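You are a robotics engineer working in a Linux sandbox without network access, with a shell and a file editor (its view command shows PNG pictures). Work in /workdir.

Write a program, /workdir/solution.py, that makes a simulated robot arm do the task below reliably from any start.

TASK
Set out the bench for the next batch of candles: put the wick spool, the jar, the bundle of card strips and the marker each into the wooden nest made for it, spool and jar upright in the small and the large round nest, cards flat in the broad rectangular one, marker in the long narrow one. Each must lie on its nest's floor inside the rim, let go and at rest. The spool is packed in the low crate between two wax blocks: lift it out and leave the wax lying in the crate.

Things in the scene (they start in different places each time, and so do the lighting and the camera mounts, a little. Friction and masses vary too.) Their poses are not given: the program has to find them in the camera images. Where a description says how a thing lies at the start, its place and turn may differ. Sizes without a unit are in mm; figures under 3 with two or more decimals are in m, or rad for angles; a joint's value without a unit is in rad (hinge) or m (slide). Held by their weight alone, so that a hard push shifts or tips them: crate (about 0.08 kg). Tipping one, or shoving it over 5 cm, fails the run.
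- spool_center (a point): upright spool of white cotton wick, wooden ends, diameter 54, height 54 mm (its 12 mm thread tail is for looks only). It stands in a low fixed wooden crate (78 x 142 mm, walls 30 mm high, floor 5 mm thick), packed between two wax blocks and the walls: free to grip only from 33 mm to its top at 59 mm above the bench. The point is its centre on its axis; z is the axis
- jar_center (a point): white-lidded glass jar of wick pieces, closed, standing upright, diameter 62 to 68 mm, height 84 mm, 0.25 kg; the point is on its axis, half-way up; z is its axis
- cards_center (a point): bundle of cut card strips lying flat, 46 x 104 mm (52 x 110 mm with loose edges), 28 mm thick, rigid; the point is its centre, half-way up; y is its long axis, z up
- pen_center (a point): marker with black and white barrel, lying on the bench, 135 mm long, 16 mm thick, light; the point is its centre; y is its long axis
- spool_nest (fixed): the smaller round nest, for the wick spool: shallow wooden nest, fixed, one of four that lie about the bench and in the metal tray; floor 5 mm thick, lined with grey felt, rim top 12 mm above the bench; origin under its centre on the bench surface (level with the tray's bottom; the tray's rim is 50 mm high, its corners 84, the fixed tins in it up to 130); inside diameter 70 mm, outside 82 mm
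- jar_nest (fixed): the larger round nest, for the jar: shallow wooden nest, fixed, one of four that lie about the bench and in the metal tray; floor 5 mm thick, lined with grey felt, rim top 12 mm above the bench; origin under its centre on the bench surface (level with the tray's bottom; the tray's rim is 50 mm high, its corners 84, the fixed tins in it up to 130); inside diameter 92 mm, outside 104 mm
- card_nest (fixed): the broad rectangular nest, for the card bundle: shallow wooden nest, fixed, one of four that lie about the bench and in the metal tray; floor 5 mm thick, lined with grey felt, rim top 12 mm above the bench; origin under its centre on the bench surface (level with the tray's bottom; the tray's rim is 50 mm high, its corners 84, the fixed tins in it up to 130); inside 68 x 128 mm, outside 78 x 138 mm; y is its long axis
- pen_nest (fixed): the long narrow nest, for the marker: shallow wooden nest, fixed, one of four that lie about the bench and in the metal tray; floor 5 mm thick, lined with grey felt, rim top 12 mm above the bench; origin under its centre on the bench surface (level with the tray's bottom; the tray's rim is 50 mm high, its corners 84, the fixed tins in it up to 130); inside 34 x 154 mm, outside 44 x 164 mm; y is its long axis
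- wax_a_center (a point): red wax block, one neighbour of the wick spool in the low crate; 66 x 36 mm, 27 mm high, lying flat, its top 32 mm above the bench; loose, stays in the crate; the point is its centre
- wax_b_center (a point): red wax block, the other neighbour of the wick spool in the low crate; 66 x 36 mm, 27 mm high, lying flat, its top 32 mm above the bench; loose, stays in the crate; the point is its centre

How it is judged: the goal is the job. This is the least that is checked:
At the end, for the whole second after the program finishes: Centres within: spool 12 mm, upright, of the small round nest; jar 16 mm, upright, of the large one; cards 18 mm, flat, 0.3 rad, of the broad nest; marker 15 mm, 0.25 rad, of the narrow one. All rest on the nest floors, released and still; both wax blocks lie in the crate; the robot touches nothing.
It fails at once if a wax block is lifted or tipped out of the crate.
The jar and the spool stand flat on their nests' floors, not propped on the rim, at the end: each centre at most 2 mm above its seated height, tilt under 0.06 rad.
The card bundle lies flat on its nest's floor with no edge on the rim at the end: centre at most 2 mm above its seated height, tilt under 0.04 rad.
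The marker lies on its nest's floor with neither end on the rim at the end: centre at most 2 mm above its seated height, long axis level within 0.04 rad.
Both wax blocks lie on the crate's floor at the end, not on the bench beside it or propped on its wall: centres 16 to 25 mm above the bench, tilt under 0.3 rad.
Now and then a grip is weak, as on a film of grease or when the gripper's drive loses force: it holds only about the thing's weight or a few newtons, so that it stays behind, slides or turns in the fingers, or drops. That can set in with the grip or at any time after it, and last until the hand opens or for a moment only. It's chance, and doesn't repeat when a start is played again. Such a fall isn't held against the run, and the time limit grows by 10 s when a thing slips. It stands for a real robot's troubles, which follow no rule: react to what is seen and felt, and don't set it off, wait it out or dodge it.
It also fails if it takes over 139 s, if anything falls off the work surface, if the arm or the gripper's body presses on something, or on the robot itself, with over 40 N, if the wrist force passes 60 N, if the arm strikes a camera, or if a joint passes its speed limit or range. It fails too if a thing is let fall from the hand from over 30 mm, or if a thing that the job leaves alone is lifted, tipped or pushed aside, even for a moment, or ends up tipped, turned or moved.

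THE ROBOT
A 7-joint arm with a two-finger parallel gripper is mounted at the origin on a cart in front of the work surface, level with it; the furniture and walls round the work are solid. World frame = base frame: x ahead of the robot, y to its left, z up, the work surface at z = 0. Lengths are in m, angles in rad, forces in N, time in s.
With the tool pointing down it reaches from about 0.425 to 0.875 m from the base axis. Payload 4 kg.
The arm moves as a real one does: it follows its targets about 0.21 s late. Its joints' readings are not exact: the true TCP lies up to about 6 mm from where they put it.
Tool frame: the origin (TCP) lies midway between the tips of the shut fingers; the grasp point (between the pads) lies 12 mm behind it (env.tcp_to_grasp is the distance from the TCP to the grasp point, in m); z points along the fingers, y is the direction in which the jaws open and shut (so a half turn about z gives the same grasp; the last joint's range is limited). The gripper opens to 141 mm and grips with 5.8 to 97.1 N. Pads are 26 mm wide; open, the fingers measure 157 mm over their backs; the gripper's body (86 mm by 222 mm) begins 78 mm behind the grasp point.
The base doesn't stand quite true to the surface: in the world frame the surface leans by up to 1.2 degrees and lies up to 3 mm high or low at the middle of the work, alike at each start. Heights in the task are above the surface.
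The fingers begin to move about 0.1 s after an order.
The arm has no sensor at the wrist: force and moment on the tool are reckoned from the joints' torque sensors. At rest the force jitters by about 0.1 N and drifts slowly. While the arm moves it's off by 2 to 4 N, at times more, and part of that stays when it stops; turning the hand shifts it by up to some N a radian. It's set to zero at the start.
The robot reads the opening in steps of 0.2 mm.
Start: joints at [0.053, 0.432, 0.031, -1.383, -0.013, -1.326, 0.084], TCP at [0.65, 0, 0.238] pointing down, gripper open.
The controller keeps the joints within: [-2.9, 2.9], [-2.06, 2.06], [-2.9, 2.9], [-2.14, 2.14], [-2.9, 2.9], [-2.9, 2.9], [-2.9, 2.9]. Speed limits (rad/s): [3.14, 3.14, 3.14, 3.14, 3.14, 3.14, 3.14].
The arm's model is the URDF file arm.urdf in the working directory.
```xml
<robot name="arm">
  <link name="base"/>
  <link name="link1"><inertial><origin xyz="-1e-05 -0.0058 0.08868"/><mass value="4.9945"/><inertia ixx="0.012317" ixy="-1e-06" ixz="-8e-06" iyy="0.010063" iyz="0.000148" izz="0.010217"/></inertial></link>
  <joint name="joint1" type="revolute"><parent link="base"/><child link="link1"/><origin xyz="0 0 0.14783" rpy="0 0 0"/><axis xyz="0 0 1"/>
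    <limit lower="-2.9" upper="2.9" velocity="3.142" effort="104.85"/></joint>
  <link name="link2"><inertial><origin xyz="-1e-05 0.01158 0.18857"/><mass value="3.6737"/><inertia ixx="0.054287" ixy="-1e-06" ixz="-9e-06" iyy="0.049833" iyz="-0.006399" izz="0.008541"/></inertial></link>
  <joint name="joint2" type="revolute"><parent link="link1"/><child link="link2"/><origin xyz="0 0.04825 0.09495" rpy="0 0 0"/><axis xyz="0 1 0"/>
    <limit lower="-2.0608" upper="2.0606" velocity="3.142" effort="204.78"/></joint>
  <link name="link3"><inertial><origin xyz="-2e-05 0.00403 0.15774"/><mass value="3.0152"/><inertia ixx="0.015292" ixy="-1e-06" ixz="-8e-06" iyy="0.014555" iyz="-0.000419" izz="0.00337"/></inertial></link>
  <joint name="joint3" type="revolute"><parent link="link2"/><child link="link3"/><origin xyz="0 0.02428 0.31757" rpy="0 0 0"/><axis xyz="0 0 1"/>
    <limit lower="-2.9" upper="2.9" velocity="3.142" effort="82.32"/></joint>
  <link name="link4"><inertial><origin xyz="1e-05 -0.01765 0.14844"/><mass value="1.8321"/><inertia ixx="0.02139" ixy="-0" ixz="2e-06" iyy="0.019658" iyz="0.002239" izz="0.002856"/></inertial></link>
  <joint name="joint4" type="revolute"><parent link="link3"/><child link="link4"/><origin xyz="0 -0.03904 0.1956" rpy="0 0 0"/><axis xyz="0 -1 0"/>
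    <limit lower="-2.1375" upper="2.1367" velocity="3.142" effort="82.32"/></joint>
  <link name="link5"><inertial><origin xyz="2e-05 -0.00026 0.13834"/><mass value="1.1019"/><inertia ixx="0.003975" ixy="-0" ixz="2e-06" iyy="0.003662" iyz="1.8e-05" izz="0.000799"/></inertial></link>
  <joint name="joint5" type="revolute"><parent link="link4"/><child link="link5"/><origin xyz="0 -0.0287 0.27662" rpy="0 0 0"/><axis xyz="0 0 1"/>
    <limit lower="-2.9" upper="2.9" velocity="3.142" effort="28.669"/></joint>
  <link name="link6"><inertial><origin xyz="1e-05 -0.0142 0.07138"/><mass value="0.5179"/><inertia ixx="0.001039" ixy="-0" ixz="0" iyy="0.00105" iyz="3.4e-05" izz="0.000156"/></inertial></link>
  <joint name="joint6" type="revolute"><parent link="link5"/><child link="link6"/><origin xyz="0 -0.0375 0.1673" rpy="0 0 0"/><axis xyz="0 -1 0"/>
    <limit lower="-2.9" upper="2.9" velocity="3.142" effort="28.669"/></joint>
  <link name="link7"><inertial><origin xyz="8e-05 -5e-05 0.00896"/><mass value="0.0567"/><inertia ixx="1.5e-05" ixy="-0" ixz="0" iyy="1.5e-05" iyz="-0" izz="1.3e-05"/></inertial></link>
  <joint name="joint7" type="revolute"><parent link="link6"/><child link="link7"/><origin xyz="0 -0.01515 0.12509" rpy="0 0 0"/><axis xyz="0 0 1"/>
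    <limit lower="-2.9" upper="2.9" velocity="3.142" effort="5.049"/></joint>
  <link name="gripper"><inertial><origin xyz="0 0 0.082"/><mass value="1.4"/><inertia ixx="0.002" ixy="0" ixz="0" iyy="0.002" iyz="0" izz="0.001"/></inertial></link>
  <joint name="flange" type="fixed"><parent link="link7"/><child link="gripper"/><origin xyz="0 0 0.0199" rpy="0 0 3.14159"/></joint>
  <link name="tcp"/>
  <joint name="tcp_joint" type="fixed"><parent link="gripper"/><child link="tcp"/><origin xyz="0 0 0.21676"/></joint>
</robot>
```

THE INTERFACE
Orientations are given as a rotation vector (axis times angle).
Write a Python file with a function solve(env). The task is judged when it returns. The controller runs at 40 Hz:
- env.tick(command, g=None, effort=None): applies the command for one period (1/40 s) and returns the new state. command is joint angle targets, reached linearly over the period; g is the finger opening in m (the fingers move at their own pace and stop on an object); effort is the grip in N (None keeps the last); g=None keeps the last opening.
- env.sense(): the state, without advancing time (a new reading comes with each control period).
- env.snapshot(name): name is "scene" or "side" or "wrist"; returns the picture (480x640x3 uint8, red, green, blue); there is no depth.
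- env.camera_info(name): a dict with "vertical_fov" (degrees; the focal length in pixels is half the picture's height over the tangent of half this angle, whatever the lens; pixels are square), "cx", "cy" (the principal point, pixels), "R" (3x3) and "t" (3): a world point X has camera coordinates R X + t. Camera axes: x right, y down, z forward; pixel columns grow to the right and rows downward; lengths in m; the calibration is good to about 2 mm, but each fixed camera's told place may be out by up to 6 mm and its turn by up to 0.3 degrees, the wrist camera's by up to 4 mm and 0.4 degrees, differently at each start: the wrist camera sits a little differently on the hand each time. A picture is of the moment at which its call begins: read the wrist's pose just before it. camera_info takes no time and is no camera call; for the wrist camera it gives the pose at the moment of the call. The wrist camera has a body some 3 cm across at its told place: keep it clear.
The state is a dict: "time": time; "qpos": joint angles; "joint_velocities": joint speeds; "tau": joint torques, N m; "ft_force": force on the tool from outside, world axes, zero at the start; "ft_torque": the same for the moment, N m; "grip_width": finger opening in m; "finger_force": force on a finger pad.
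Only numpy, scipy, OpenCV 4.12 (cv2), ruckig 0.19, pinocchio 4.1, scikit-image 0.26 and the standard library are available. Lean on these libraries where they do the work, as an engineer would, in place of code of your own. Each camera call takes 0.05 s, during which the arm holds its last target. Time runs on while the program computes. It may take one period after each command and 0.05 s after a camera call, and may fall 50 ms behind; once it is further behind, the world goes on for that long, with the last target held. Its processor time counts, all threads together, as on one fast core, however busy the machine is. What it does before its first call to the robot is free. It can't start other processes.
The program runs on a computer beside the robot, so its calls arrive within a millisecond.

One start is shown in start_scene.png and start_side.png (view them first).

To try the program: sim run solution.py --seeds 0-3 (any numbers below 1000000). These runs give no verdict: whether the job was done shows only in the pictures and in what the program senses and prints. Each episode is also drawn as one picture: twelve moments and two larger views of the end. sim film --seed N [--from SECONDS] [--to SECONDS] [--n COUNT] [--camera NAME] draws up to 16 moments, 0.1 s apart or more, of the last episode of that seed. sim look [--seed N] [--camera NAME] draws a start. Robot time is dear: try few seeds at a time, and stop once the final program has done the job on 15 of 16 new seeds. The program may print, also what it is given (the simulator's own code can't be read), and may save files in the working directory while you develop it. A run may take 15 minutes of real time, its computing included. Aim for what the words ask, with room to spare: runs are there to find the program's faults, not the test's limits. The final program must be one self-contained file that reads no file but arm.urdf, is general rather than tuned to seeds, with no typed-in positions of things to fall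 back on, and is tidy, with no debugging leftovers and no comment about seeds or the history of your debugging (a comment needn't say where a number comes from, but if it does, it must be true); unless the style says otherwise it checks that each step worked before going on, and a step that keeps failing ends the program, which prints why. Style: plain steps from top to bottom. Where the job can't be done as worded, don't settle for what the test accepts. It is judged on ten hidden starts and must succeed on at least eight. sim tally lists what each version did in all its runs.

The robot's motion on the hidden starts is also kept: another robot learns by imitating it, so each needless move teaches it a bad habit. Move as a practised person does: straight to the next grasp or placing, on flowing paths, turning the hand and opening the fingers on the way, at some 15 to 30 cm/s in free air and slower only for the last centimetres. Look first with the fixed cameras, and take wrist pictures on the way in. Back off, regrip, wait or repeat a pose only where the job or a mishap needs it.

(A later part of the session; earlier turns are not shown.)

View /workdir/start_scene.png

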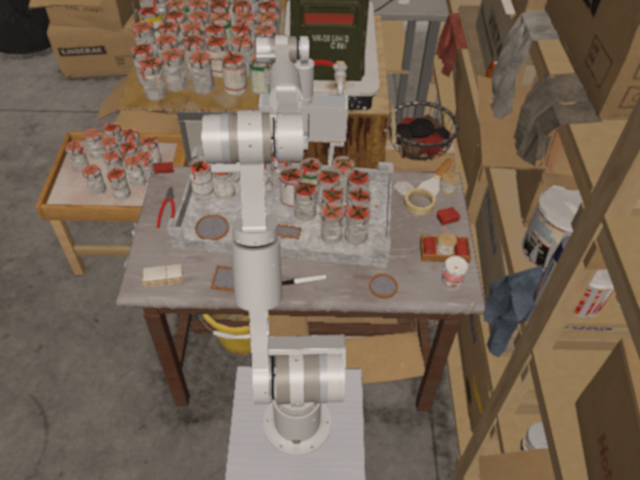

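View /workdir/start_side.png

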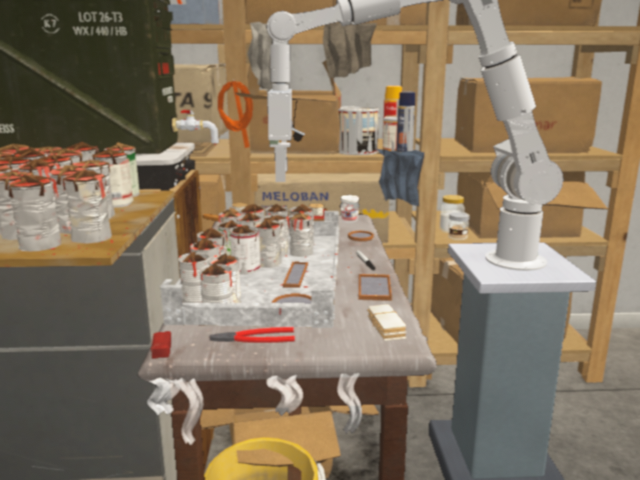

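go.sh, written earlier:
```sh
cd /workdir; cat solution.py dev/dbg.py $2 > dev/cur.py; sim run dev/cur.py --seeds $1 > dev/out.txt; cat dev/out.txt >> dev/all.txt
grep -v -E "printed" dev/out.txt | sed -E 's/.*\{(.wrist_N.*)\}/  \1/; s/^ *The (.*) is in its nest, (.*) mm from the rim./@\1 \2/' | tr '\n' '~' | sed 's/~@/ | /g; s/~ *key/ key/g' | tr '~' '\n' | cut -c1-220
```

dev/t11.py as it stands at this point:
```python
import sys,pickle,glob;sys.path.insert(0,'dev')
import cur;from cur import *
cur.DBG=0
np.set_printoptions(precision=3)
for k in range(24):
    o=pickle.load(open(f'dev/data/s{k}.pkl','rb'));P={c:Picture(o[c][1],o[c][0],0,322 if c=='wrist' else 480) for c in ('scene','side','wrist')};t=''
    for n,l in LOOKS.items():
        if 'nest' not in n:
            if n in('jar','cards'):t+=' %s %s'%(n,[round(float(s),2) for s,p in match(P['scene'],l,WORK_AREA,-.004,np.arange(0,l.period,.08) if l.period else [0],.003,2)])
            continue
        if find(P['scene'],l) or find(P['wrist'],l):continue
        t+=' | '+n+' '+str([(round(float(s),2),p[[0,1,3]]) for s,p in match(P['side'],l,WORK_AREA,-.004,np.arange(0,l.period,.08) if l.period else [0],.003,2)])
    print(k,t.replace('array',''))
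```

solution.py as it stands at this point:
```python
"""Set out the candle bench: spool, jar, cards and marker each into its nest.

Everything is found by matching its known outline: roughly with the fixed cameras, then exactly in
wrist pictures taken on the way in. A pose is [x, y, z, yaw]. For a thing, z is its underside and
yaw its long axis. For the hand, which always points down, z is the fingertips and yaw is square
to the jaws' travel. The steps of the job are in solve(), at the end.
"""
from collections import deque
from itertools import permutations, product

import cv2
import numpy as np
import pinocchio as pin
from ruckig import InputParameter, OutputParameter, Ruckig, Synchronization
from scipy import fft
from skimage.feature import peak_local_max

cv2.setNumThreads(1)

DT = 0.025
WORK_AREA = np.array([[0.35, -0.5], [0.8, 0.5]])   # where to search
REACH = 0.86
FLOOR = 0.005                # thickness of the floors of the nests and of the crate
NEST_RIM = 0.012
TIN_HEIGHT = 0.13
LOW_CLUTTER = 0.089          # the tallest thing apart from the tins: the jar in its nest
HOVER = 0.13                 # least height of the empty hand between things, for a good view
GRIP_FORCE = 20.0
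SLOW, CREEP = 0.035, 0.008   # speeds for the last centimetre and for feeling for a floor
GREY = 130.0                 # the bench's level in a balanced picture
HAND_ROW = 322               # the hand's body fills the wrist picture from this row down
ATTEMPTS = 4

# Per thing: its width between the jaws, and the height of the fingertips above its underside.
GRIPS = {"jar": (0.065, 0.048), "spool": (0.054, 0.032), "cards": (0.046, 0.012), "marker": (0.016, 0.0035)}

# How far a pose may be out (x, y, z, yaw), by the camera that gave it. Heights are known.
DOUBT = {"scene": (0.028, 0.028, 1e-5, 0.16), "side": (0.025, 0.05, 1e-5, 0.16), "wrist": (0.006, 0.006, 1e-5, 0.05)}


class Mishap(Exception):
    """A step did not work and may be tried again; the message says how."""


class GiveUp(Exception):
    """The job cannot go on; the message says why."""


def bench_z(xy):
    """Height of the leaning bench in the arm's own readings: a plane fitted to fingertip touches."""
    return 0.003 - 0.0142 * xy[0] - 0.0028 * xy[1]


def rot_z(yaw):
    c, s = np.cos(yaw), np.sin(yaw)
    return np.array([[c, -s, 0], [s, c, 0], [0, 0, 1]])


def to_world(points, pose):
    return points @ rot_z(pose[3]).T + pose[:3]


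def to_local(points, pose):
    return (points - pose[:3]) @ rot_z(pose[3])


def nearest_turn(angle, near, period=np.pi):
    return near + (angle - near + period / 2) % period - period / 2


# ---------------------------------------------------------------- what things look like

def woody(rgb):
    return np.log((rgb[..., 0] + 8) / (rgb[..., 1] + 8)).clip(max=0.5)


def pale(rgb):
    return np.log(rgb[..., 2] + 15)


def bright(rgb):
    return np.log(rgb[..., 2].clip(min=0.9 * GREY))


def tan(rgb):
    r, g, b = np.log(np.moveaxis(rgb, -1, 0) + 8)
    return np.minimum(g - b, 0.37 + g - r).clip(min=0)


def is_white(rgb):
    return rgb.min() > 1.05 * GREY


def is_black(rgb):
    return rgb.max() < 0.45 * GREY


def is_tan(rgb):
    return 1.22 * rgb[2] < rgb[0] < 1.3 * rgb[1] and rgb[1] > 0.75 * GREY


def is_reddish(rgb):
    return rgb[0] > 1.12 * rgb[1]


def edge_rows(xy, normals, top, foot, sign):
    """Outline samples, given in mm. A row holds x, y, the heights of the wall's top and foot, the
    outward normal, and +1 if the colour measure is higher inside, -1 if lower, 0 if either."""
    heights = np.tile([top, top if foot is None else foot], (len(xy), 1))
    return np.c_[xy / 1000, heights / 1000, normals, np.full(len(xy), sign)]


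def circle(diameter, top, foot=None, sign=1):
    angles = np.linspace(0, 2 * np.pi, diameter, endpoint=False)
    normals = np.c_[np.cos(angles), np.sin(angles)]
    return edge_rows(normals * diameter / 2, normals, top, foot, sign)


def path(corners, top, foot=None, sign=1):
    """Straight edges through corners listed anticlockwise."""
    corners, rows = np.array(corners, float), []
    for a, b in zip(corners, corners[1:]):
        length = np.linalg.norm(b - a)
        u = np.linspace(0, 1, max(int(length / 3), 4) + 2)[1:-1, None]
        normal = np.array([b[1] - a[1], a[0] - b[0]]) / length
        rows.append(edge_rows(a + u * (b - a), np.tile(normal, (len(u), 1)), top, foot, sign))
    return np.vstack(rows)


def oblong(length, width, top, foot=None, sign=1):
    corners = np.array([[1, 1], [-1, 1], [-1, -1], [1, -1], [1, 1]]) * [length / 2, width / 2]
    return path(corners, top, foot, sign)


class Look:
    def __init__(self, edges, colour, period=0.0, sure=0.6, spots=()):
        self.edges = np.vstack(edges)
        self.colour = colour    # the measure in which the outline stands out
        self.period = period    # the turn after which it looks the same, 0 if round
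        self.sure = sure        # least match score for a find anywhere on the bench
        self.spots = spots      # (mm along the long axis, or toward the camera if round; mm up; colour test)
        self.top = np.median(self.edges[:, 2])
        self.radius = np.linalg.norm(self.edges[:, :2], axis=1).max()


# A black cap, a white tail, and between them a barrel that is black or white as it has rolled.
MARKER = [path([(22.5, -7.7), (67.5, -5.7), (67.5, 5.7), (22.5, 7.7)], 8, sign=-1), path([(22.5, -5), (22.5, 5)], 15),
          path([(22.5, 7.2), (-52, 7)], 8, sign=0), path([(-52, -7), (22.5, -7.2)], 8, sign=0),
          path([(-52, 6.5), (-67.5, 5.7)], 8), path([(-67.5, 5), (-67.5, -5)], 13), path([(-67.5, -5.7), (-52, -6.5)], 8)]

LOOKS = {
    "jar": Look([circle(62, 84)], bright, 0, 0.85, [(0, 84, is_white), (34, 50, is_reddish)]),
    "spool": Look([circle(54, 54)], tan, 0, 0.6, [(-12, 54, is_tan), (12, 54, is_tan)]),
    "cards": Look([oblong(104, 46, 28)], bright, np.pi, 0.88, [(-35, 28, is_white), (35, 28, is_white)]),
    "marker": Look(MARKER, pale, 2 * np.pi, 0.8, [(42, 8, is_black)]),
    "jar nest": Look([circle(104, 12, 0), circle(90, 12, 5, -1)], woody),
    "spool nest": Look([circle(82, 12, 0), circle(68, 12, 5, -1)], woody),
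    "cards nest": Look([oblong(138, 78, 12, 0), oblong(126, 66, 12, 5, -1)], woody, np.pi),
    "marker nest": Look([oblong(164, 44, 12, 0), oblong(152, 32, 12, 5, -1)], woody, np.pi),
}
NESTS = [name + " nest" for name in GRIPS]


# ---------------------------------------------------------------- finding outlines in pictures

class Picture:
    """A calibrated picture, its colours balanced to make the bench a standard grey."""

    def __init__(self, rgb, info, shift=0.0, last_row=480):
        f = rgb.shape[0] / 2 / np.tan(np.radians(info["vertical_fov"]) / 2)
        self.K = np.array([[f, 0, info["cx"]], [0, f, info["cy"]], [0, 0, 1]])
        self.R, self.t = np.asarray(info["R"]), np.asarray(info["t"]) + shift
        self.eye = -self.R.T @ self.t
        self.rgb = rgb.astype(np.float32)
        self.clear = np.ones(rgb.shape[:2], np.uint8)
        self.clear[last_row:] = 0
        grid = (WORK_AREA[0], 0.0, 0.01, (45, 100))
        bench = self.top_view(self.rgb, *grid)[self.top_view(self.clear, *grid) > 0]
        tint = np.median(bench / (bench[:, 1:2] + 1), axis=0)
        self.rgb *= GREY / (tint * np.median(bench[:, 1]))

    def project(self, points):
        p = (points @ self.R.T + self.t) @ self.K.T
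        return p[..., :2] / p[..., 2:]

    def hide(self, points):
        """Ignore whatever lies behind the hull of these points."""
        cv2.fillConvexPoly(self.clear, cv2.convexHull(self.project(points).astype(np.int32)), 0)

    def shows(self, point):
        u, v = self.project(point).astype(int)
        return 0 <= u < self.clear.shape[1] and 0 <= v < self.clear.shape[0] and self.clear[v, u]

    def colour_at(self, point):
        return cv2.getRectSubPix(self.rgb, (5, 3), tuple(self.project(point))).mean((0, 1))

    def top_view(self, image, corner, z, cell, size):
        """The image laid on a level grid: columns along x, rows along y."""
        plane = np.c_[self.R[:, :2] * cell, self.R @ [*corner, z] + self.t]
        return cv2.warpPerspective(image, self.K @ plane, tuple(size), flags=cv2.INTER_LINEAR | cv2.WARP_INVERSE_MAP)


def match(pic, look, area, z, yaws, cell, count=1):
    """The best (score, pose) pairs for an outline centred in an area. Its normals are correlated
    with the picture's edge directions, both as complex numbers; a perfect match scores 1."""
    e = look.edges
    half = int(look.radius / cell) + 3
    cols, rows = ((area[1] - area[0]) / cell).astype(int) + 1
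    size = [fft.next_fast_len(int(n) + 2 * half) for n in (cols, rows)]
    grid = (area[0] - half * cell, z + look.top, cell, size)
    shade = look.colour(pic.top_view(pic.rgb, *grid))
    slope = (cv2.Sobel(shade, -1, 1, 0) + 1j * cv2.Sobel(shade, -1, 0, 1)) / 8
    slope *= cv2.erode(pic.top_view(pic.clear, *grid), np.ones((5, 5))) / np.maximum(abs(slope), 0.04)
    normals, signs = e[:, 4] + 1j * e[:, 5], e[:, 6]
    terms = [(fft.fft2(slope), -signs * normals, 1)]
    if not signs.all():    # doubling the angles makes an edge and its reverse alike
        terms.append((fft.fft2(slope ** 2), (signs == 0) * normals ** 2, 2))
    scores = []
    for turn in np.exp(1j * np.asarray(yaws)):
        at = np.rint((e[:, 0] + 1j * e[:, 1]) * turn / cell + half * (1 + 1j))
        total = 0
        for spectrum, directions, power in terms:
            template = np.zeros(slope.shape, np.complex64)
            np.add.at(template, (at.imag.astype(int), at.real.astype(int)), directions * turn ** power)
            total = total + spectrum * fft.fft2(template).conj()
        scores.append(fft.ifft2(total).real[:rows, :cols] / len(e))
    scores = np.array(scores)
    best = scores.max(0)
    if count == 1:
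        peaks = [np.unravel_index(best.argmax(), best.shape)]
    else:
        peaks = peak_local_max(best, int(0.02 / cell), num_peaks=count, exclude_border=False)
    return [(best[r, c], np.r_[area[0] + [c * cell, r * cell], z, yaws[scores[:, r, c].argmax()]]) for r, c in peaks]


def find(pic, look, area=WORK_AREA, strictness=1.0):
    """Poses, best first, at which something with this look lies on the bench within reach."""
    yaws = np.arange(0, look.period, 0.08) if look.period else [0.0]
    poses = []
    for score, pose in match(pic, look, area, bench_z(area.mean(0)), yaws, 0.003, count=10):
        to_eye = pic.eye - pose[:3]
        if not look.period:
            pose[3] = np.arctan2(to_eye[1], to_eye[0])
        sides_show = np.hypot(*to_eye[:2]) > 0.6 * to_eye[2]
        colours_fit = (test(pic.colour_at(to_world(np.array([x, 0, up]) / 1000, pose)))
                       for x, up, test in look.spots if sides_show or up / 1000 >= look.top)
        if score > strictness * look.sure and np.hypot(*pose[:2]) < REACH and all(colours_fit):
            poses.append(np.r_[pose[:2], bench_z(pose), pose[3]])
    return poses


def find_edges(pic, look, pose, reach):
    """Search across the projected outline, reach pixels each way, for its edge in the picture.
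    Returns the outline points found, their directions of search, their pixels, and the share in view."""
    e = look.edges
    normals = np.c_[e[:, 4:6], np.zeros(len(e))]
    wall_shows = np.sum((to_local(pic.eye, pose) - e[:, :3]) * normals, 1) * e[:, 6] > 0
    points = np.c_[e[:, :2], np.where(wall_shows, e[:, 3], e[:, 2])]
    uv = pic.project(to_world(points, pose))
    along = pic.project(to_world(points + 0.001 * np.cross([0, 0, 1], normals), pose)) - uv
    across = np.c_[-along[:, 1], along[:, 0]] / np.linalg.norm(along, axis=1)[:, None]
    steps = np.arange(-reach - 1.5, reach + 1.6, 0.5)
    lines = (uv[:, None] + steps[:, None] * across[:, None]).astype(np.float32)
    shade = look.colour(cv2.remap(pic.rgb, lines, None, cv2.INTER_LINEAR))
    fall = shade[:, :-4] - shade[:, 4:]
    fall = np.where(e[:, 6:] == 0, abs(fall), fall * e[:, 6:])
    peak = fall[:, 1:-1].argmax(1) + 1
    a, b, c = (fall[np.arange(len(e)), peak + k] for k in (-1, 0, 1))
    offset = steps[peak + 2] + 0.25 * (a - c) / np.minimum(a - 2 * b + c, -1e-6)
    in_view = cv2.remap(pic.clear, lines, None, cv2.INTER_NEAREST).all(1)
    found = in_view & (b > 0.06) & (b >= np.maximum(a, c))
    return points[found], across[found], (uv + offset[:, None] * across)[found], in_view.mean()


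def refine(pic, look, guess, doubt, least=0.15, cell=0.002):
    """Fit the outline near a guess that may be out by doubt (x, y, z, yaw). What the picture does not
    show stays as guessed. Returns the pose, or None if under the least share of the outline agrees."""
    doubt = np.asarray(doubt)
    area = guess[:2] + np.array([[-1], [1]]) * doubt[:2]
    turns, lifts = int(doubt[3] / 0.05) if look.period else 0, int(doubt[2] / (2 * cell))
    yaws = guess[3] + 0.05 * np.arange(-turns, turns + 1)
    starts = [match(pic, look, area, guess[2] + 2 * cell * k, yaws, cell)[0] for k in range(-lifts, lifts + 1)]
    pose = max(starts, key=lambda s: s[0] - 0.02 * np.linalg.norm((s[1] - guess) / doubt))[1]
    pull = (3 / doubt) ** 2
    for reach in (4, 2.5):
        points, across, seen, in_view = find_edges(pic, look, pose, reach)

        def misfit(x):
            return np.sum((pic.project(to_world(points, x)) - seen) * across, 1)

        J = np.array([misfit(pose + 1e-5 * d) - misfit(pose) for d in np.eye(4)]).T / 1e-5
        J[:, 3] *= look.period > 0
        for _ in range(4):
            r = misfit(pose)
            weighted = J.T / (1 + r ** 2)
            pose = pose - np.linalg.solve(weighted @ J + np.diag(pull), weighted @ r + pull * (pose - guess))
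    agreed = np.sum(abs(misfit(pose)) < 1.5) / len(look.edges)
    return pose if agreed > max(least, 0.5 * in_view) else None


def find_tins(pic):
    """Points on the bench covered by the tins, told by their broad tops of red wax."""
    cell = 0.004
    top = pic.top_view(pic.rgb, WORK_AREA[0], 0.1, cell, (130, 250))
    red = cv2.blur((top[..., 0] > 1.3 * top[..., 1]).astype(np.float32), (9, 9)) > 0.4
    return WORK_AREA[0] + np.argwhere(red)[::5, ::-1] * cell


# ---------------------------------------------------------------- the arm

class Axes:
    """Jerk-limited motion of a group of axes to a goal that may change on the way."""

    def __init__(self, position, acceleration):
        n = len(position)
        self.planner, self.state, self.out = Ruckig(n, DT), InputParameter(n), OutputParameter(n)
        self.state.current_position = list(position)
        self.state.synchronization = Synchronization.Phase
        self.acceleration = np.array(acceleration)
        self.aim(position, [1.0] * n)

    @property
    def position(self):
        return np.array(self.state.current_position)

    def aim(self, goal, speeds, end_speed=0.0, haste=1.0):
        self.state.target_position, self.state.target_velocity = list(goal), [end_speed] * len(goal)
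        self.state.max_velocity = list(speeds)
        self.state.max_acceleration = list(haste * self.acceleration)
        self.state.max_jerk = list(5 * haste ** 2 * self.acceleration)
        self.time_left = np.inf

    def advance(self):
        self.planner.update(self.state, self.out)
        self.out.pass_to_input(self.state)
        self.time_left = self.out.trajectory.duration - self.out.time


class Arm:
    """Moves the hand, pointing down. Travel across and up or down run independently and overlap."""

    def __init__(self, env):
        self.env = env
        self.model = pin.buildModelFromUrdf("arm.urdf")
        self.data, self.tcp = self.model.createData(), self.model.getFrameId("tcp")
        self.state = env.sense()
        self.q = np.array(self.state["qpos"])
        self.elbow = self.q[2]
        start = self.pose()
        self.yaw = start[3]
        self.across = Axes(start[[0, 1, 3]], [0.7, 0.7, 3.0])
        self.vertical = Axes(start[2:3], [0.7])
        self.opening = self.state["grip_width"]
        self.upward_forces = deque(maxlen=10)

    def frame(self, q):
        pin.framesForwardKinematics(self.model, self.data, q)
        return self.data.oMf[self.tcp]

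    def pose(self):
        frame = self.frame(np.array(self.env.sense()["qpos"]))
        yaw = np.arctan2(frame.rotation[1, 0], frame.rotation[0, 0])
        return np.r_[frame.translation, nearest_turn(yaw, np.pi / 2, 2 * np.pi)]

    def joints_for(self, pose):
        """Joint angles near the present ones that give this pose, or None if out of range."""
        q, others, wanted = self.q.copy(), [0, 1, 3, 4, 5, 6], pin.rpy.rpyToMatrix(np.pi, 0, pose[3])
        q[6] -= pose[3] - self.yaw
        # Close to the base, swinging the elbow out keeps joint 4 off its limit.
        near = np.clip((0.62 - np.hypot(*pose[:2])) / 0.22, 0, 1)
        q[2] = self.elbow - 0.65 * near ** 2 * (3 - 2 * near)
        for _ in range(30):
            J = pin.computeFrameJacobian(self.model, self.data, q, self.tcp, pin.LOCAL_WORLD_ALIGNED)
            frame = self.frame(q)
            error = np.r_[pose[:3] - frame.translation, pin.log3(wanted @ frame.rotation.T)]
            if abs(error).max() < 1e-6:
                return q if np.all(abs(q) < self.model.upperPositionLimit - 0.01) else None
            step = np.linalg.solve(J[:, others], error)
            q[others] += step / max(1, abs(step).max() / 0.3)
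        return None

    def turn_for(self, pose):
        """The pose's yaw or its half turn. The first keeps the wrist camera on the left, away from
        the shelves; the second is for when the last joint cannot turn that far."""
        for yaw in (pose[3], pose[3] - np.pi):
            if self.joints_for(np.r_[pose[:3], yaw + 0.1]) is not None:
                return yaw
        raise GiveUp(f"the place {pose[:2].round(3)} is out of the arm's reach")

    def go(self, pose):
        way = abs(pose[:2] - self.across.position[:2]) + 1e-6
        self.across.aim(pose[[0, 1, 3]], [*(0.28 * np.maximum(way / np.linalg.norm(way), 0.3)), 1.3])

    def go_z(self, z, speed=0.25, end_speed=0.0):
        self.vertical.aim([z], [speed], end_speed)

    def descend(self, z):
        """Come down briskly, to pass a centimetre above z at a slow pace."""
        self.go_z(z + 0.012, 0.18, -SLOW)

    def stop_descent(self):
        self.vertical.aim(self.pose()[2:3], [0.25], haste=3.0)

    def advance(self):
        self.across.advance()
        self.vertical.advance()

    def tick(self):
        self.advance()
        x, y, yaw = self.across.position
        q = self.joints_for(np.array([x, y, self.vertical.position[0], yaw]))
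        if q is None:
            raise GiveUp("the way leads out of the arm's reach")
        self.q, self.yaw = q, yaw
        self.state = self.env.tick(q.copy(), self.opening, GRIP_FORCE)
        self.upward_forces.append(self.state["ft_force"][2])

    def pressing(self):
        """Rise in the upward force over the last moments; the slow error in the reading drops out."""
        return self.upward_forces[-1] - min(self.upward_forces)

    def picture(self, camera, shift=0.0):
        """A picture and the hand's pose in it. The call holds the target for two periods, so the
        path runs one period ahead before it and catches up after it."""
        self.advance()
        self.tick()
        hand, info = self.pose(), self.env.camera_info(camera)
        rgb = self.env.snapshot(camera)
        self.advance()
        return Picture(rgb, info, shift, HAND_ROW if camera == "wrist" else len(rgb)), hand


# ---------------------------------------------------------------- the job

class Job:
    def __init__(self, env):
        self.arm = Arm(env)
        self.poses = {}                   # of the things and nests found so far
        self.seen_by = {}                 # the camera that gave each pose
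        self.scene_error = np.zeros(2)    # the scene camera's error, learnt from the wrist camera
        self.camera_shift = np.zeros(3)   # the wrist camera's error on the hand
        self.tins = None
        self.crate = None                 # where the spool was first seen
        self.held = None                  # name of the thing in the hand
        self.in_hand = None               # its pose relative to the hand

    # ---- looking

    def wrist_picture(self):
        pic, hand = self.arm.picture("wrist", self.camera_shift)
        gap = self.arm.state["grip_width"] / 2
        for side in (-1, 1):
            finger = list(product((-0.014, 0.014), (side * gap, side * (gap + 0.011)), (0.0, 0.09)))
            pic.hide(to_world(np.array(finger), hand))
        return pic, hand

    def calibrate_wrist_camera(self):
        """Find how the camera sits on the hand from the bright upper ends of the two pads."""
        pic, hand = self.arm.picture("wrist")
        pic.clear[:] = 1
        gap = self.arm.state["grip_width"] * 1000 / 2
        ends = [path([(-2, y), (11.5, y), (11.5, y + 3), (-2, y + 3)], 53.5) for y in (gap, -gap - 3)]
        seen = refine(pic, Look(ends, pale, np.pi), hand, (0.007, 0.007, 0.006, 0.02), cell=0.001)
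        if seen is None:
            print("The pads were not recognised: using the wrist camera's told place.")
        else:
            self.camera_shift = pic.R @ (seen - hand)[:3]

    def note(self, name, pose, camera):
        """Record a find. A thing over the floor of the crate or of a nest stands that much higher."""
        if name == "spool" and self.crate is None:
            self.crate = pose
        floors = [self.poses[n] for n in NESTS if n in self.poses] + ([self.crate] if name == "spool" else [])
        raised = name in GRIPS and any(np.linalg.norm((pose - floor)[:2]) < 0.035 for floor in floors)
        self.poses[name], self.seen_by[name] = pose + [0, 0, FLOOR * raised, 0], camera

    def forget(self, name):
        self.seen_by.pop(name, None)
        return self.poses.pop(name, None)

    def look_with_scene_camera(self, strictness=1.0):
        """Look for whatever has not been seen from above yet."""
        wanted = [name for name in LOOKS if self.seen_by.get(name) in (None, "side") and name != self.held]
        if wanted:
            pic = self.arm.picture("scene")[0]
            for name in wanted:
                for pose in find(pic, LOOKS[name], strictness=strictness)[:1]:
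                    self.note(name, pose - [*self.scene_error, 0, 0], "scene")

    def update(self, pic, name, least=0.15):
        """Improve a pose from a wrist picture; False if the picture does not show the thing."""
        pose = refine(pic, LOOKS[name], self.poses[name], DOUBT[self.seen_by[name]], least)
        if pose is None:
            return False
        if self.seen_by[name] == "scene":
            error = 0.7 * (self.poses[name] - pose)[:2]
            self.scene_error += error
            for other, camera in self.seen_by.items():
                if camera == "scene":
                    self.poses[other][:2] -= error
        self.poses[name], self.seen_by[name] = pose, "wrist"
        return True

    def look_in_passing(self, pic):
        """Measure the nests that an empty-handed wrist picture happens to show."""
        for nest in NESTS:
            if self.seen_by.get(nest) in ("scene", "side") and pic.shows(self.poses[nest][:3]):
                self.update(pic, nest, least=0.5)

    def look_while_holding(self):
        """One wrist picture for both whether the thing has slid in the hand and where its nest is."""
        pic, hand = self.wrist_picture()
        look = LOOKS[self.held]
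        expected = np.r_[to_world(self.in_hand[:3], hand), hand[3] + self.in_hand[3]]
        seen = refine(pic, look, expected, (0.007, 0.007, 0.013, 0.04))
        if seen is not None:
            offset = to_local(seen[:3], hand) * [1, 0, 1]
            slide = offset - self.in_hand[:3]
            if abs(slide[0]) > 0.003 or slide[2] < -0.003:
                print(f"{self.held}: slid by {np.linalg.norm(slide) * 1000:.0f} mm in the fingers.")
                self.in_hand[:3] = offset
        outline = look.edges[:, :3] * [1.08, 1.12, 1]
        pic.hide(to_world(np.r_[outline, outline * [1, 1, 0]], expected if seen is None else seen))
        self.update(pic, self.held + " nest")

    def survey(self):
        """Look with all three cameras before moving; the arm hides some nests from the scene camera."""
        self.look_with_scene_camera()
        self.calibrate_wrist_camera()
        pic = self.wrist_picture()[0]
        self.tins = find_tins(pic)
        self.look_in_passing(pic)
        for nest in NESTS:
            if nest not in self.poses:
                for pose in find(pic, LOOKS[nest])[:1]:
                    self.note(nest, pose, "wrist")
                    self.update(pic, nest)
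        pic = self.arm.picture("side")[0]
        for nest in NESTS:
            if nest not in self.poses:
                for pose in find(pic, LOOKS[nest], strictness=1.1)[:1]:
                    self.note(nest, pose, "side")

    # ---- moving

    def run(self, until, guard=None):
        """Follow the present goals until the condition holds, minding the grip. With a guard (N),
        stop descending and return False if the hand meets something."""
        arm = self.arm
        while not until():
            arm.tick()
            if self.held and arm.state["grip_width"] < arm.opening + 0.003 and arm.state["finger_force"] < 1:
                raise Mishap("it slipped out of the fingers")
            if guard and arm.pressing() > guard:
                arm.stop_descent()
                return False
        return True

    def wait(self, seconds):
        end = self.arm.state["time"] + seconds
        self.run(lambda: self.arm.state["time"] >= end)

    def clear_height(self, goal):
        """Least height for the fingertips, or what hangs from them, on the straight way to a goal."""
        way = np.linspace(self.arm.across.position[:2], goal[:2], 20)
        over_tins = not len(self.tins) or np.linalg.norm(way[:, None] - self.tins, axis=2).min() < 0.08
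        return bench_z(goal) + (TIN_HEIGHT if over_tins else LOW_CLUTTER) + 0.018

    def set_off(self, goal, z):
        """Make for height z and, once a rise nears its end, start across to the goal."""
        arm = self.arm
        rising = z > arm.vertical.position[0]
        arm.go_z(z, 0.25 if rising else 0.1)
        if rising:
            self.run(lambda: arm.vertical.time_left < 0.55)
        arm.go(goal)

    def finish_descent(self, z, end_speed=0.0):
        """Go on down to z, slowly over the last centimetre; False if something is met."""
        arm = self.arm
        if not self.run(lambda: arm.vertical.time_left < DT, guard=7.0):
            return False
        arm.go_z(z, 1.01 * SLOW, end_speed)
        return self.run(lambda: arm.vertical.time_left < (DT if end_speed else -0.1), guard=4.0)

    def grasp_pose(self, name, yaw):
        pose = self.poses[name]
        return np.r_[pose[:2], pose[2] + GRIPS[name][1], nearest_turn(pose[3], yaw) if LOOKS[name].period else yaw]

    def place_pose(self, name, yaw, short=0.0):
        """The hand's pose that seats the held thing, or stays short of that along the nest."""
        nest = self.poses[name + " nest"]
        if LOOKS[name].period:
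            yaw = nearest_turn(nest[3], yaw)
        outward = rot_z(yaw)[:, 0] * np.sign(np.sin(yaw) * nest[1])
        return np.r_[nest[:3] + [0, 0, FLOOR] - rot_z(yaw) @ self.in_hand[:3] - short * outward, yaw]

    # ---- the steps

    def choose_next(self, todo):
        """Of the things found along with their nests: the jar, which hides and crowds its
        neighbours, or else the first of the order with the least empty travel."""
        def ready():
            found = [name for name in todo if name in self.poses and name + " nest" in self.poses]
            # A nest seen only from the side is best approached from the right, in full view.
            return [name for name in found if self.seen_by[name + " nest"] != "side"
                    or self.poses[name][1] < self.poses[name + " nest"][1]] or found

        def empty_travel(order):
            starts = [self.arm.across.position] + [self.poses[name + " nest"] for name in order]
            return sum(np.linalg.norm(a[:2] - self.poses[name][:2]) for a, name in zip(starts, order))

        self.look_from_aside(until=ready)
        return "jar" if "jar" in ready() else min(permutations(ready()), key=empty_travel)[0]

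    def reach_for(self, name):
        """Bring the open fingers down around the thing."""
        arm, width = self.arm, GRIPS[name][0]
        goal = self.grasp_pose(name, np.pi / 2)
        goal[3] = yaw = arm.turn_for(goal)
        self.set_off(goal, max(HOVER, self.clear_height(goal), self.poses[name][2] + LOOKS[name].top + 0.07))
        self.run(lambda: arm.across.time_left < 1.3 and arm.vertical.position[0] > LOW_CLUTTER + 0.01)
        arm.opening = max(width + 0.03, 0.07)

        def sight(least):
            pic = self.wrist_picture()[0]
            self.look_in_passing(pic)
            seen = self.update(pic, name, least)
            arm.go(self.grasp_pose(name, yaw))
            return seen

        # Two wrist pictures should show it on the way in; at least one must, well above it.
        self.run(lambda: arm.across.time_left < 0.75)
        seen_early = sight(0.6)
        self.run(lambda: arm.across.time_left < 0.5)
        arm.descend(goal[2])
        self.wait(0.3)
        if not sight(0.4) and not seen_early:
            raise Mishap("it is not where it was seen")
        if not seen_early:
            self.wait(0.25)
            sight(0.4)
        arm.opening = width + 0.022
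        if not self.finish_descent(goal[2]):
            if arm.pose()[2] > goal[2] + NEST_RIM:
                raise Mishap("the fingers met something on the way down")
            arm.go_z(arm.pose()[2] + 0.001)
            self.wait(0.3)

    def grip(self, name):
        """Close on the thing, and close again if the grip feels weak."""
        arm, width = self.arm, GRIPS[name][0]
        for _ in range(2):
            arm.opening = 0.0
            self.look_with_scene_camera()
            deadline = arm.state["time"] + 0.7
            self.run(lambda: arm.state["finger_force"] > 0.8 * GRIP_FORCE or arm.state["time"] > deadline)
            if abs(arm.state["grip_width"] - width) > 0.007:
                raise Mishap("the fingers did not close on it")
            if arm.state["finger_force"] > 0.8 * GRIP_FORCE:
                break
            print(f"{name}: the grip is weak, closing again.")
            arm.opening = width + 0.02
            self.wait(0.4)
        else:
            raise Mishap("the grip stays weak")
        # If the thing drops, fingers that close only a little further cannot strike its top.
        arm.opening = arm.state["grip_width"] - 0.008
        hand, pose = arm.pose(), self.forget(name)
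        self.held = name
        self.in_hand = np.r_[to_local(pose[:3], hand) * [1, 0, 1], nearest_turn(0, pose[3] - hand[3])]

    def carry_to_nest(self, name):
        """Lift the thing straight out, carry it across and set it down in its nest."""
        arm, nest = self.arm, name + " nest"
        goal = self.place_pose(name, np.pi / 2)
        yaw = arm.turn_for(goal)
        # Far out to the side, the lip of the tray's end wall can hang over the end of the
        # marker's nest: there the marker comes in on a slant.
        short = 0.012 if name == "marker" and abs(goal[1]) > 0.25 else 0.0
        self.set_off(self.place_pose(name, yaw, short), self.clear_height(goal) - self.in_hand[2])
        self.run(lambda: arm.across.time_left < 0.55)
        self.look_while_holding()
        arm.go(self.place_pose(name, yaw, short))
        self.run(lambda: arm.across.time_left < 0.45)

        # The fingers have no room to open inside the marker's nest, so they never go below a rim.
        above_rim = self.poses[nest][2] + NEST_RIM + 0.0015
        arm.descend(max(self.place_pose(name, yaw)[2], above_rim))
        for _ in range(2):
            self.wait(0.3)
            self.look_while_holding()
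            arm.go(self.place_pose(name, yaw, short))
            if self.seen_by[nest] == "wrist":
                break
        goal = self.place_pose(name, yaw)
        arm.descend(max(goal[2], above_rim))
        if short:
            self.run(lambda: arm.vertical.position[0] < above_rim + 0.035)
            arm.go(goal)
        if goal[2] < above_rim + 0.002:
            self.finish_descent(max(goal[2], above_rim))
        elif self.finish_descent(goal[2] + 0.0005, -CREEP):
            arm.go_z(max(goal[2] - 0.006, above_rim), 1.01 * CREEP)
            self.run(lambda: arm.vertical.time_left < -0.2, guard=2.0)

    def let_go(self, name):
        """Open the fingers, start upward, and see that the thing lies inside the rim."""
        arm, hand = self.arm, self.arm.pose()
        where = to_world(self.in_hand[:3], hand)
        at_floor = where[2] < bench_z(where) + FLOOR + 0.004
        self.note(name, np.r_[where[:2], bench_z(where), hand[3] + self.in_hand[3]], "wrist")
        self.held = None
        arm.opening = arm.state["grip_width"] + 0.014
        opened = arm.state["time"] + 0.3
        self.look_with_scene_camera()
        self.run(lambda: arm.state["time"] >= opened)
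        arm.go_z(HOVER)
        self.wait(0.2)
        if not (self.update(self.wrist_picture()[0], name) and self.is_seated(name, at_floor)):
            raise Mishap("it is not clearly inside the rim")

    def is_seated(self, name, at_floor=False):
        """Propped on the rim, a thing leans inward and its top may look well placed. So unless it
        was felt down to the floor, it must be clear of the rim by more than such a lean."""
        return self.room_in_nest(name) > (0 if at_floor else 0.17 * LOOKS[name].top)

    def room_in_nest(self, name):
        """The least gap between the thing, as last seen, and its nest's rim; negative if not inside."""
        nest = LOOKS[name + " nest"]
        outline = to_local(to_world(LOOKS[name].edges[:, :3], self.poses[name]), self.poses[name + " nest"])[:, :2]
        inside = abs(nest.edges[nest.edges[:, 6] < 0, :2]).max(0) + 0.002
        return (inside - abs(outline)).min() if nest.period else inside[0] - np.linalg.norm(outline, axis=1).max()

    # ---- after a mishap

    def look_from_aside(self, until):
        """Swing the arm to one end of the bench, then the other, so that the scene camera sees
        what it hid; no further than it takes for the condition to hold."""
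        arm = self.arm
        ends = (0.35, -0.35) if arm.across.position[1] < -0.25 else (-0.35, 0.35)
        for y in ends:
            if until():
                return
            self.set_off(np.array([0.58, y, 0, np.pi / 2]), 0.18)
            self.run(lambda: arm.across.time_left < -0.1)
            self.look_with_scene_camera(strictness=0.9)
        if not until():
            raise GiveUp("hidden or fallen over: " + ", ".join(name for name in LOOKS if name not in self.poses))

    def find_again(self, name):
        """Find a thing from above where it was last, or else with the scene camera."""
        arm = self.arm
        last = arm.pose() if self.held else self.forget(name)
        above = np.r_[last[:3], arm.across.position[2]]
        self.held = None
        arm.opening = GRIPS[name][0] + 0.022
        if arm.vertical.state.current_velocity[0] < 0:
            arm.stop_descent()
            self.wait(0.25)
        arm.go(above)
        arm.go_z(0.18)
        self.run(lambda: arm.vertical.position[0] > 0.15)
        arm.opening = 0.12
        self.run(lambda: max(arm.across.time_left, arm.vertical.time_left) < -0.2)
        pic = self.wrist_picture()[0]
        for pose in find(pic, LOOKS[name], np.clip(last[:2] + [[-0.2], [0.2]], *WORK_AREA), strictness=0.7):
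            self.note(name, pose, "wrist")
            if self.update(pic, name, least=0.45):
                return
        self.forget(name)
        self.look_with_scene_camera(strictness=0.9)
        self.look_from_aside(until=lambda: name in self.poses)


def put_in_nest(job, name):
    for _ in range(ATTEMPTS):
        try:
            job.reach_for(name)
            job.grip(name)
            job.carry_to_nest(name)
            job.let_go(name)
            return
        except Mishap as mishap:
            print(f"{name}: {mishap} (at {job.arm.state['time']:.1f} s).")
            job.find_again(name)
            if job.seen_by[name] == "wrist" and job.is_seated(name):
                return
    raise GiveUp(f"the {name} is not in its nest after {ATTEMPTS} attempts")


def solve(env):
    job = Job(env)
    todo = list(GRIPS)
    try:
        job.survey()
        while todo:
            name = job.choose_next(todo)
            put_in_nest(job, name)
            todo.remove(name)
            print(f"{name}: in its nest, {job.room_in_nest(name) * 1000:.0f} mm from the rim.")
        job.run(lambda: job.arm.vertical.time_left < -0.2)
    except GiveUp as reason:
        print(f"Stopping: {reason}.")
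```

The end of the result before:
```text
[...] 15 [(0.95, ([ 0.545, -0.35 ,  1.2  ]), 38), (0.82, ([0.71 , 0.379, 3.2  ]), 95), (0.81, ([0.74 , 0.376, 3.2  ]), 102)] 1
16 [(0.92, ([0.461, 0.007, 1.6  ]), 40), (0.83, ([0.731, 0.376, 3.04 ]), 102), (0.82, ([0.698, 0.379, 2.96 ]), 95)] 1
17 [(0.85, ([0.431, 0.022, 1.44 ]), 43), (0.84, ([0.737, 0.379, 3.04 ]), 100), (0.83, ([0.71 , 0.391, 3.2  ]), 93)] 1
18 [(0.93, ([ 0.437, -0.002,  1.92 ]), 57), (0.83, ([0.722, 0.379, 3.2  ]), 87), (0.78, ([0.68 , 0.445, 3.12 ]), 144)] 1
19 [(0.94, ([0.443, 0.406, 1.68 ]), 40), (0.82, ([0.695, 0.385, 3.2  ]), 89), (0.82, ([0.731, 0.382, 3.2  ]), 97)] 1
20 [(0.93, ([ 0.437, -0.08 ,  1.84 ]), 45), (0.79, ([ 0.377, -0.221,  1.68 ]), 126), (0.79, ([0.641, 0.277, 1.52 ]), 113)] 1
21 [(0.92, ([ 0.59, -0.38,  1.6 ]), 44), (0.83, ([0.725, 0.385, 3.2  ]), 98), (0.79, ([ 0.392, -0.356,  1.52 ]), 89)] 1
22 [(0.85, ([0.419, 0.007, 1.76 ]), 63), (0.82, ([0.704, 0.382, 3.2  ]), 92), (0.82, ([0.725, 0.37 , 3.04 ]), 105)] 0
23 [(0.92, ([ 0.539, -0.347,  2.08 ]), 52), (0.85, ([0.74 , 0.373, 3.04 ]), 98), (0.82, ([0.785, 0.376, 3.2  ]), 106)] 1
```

```bash
cd /workdir; python - <<'E'
s=open('solution.py').read()
def R(a,b):
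    global s
    assert s.count(a)==1,a
    s=s.replace(a,b)
def between(a,b,new):
    global s
    i=s.index(a);j=s.index(b,i);s=s[:i]+new+s[j:]
between("# A black cap, a white tail","LOOKS = {",'''def marker(barrel_sign):
    """A black cap, a white tail, and between them a barrel that is white on one side, black on the other."""
    return [path([(22.5, -7.7), (67.5, -5.7), (67.5, 5.7), (22.5, 7.7)], 8, sign=-1), path([(22.5, -5), (22.5, 5)], 15),
            path([(22.5, 7.2), (-52, 7)], 8, sign=barrel_sign), path([(-52, -7), (22.5, -7.2)], 8, sign=barrel_sign),
            path([(-52, 6.5), (-67.5, 5.7)], 8), path([(-67.5, -5.7), (-52, -6.5)], 8),
            path([(-67.5, 5), (-67.5, -5)], 13)]


''')
R("Look(MARKER, pale, 2 * np.pi, 0.8, [(42, 8, is_black)])","Look(marker(0), pale, 2 * np.pi, 0.88, [(42, 8, is_black)])")
R("0.45 * GREY\n","0.6 * GREY\n")
R('''NESTS = [name''','''WHITE_SIDE_UP = Look(marker(1), pale, 2 * np.pi, 0.8, [(42, 8, is_black), (-20, 8, is_white)])   # surer from afar
NESTS = [name''')
R('''                for pose in find(pic, LOOKS[name], strictness=strictness)[:1]:
''','''                poses = find(pic, WHITE_SIDE_UP) if name == "marker" else []
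                for pose in (poses or find(pic, LOOKS[name], strictness=strictness))[:1]:
''')
open('solution.py','w').write(s)
E
python - <<'E'
import cv2,numpy as np,sys,pickle
sys.path.insert(0,'.');from solution import *
for k in range(24):
    o=pickle.load(open(f'dev/data/s{k}.pkl','rb'));pic=Picture(o['scene'][1],o['scene'][0]);print(k,[p[:2].round(2) for p in find(pic,WHITE_SIDE_UP)],len(find(pic,LOOKS['marker'],strictness=.9)),end=' | ')
E
echo; bash dev/go.sh 2 dev/inject.py
```

```text
0 [array([0.42, 0.36])] 1 | 1 [array([0.39, 0.37])] 1 | 2 [array([ 0.45, -0.08])] 1 | 3 [array([ 0.43, -0.36])] 1 | 4 [array([ 0.46, -0.01])] 1 | 5 [array([0.42, 0.38])] 1 | 6 [array([0.45, 0.01])] 1 | 7 [] 0 | 8 [array([ 0.59, -0.38])] 1 | 9 [array([ 0.45, -0.01])] 1 | 10 [array([ 0.42, -0.36])] 1 | 11 [array([ 0.57, -0.38])] 1 | 12 [array([ 0.43, -0.01])] 1 | 13 [] 0 | 14 [array([ 0.45, -0.4 ])] 1 | 15 [array([ 0.54, -0.35])] 1 | 16 [array([0.46, 0.01])] 1 | 17 [array([0.43, 0.02])] 1 | 18 [array([0.43, 0.  ])] 1 | 19 [array([0.44, 0.41])] 1 | 20 [array([ 0.44, -0.08])] 1 | 21 [array([ 0.59, -0.38])] 1 | 22 [array([0.42, 0.01])] 1 | 23 [array([ 0.54, -0.34])] 1 | 
seed 2: ran (72.73 s, 0.18 s of it while the program computed)
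  'wrist_N': 10.06, 'joint_speed': 0.47 key 4255522
    jar: INJECTED (at 11.5 s).
    jar: slid by 4 mm in the fingers. | jar 8
    cards: INJECTED (at 27.3 s). | cards 11
    marker: INJECTED (at 45.0 s). | marker 10
    spool: INJECTED (at 63.4 s). | spool 9
seed 2 drawn, picture: /workdir/pics/film_53_2.png
1 run
```

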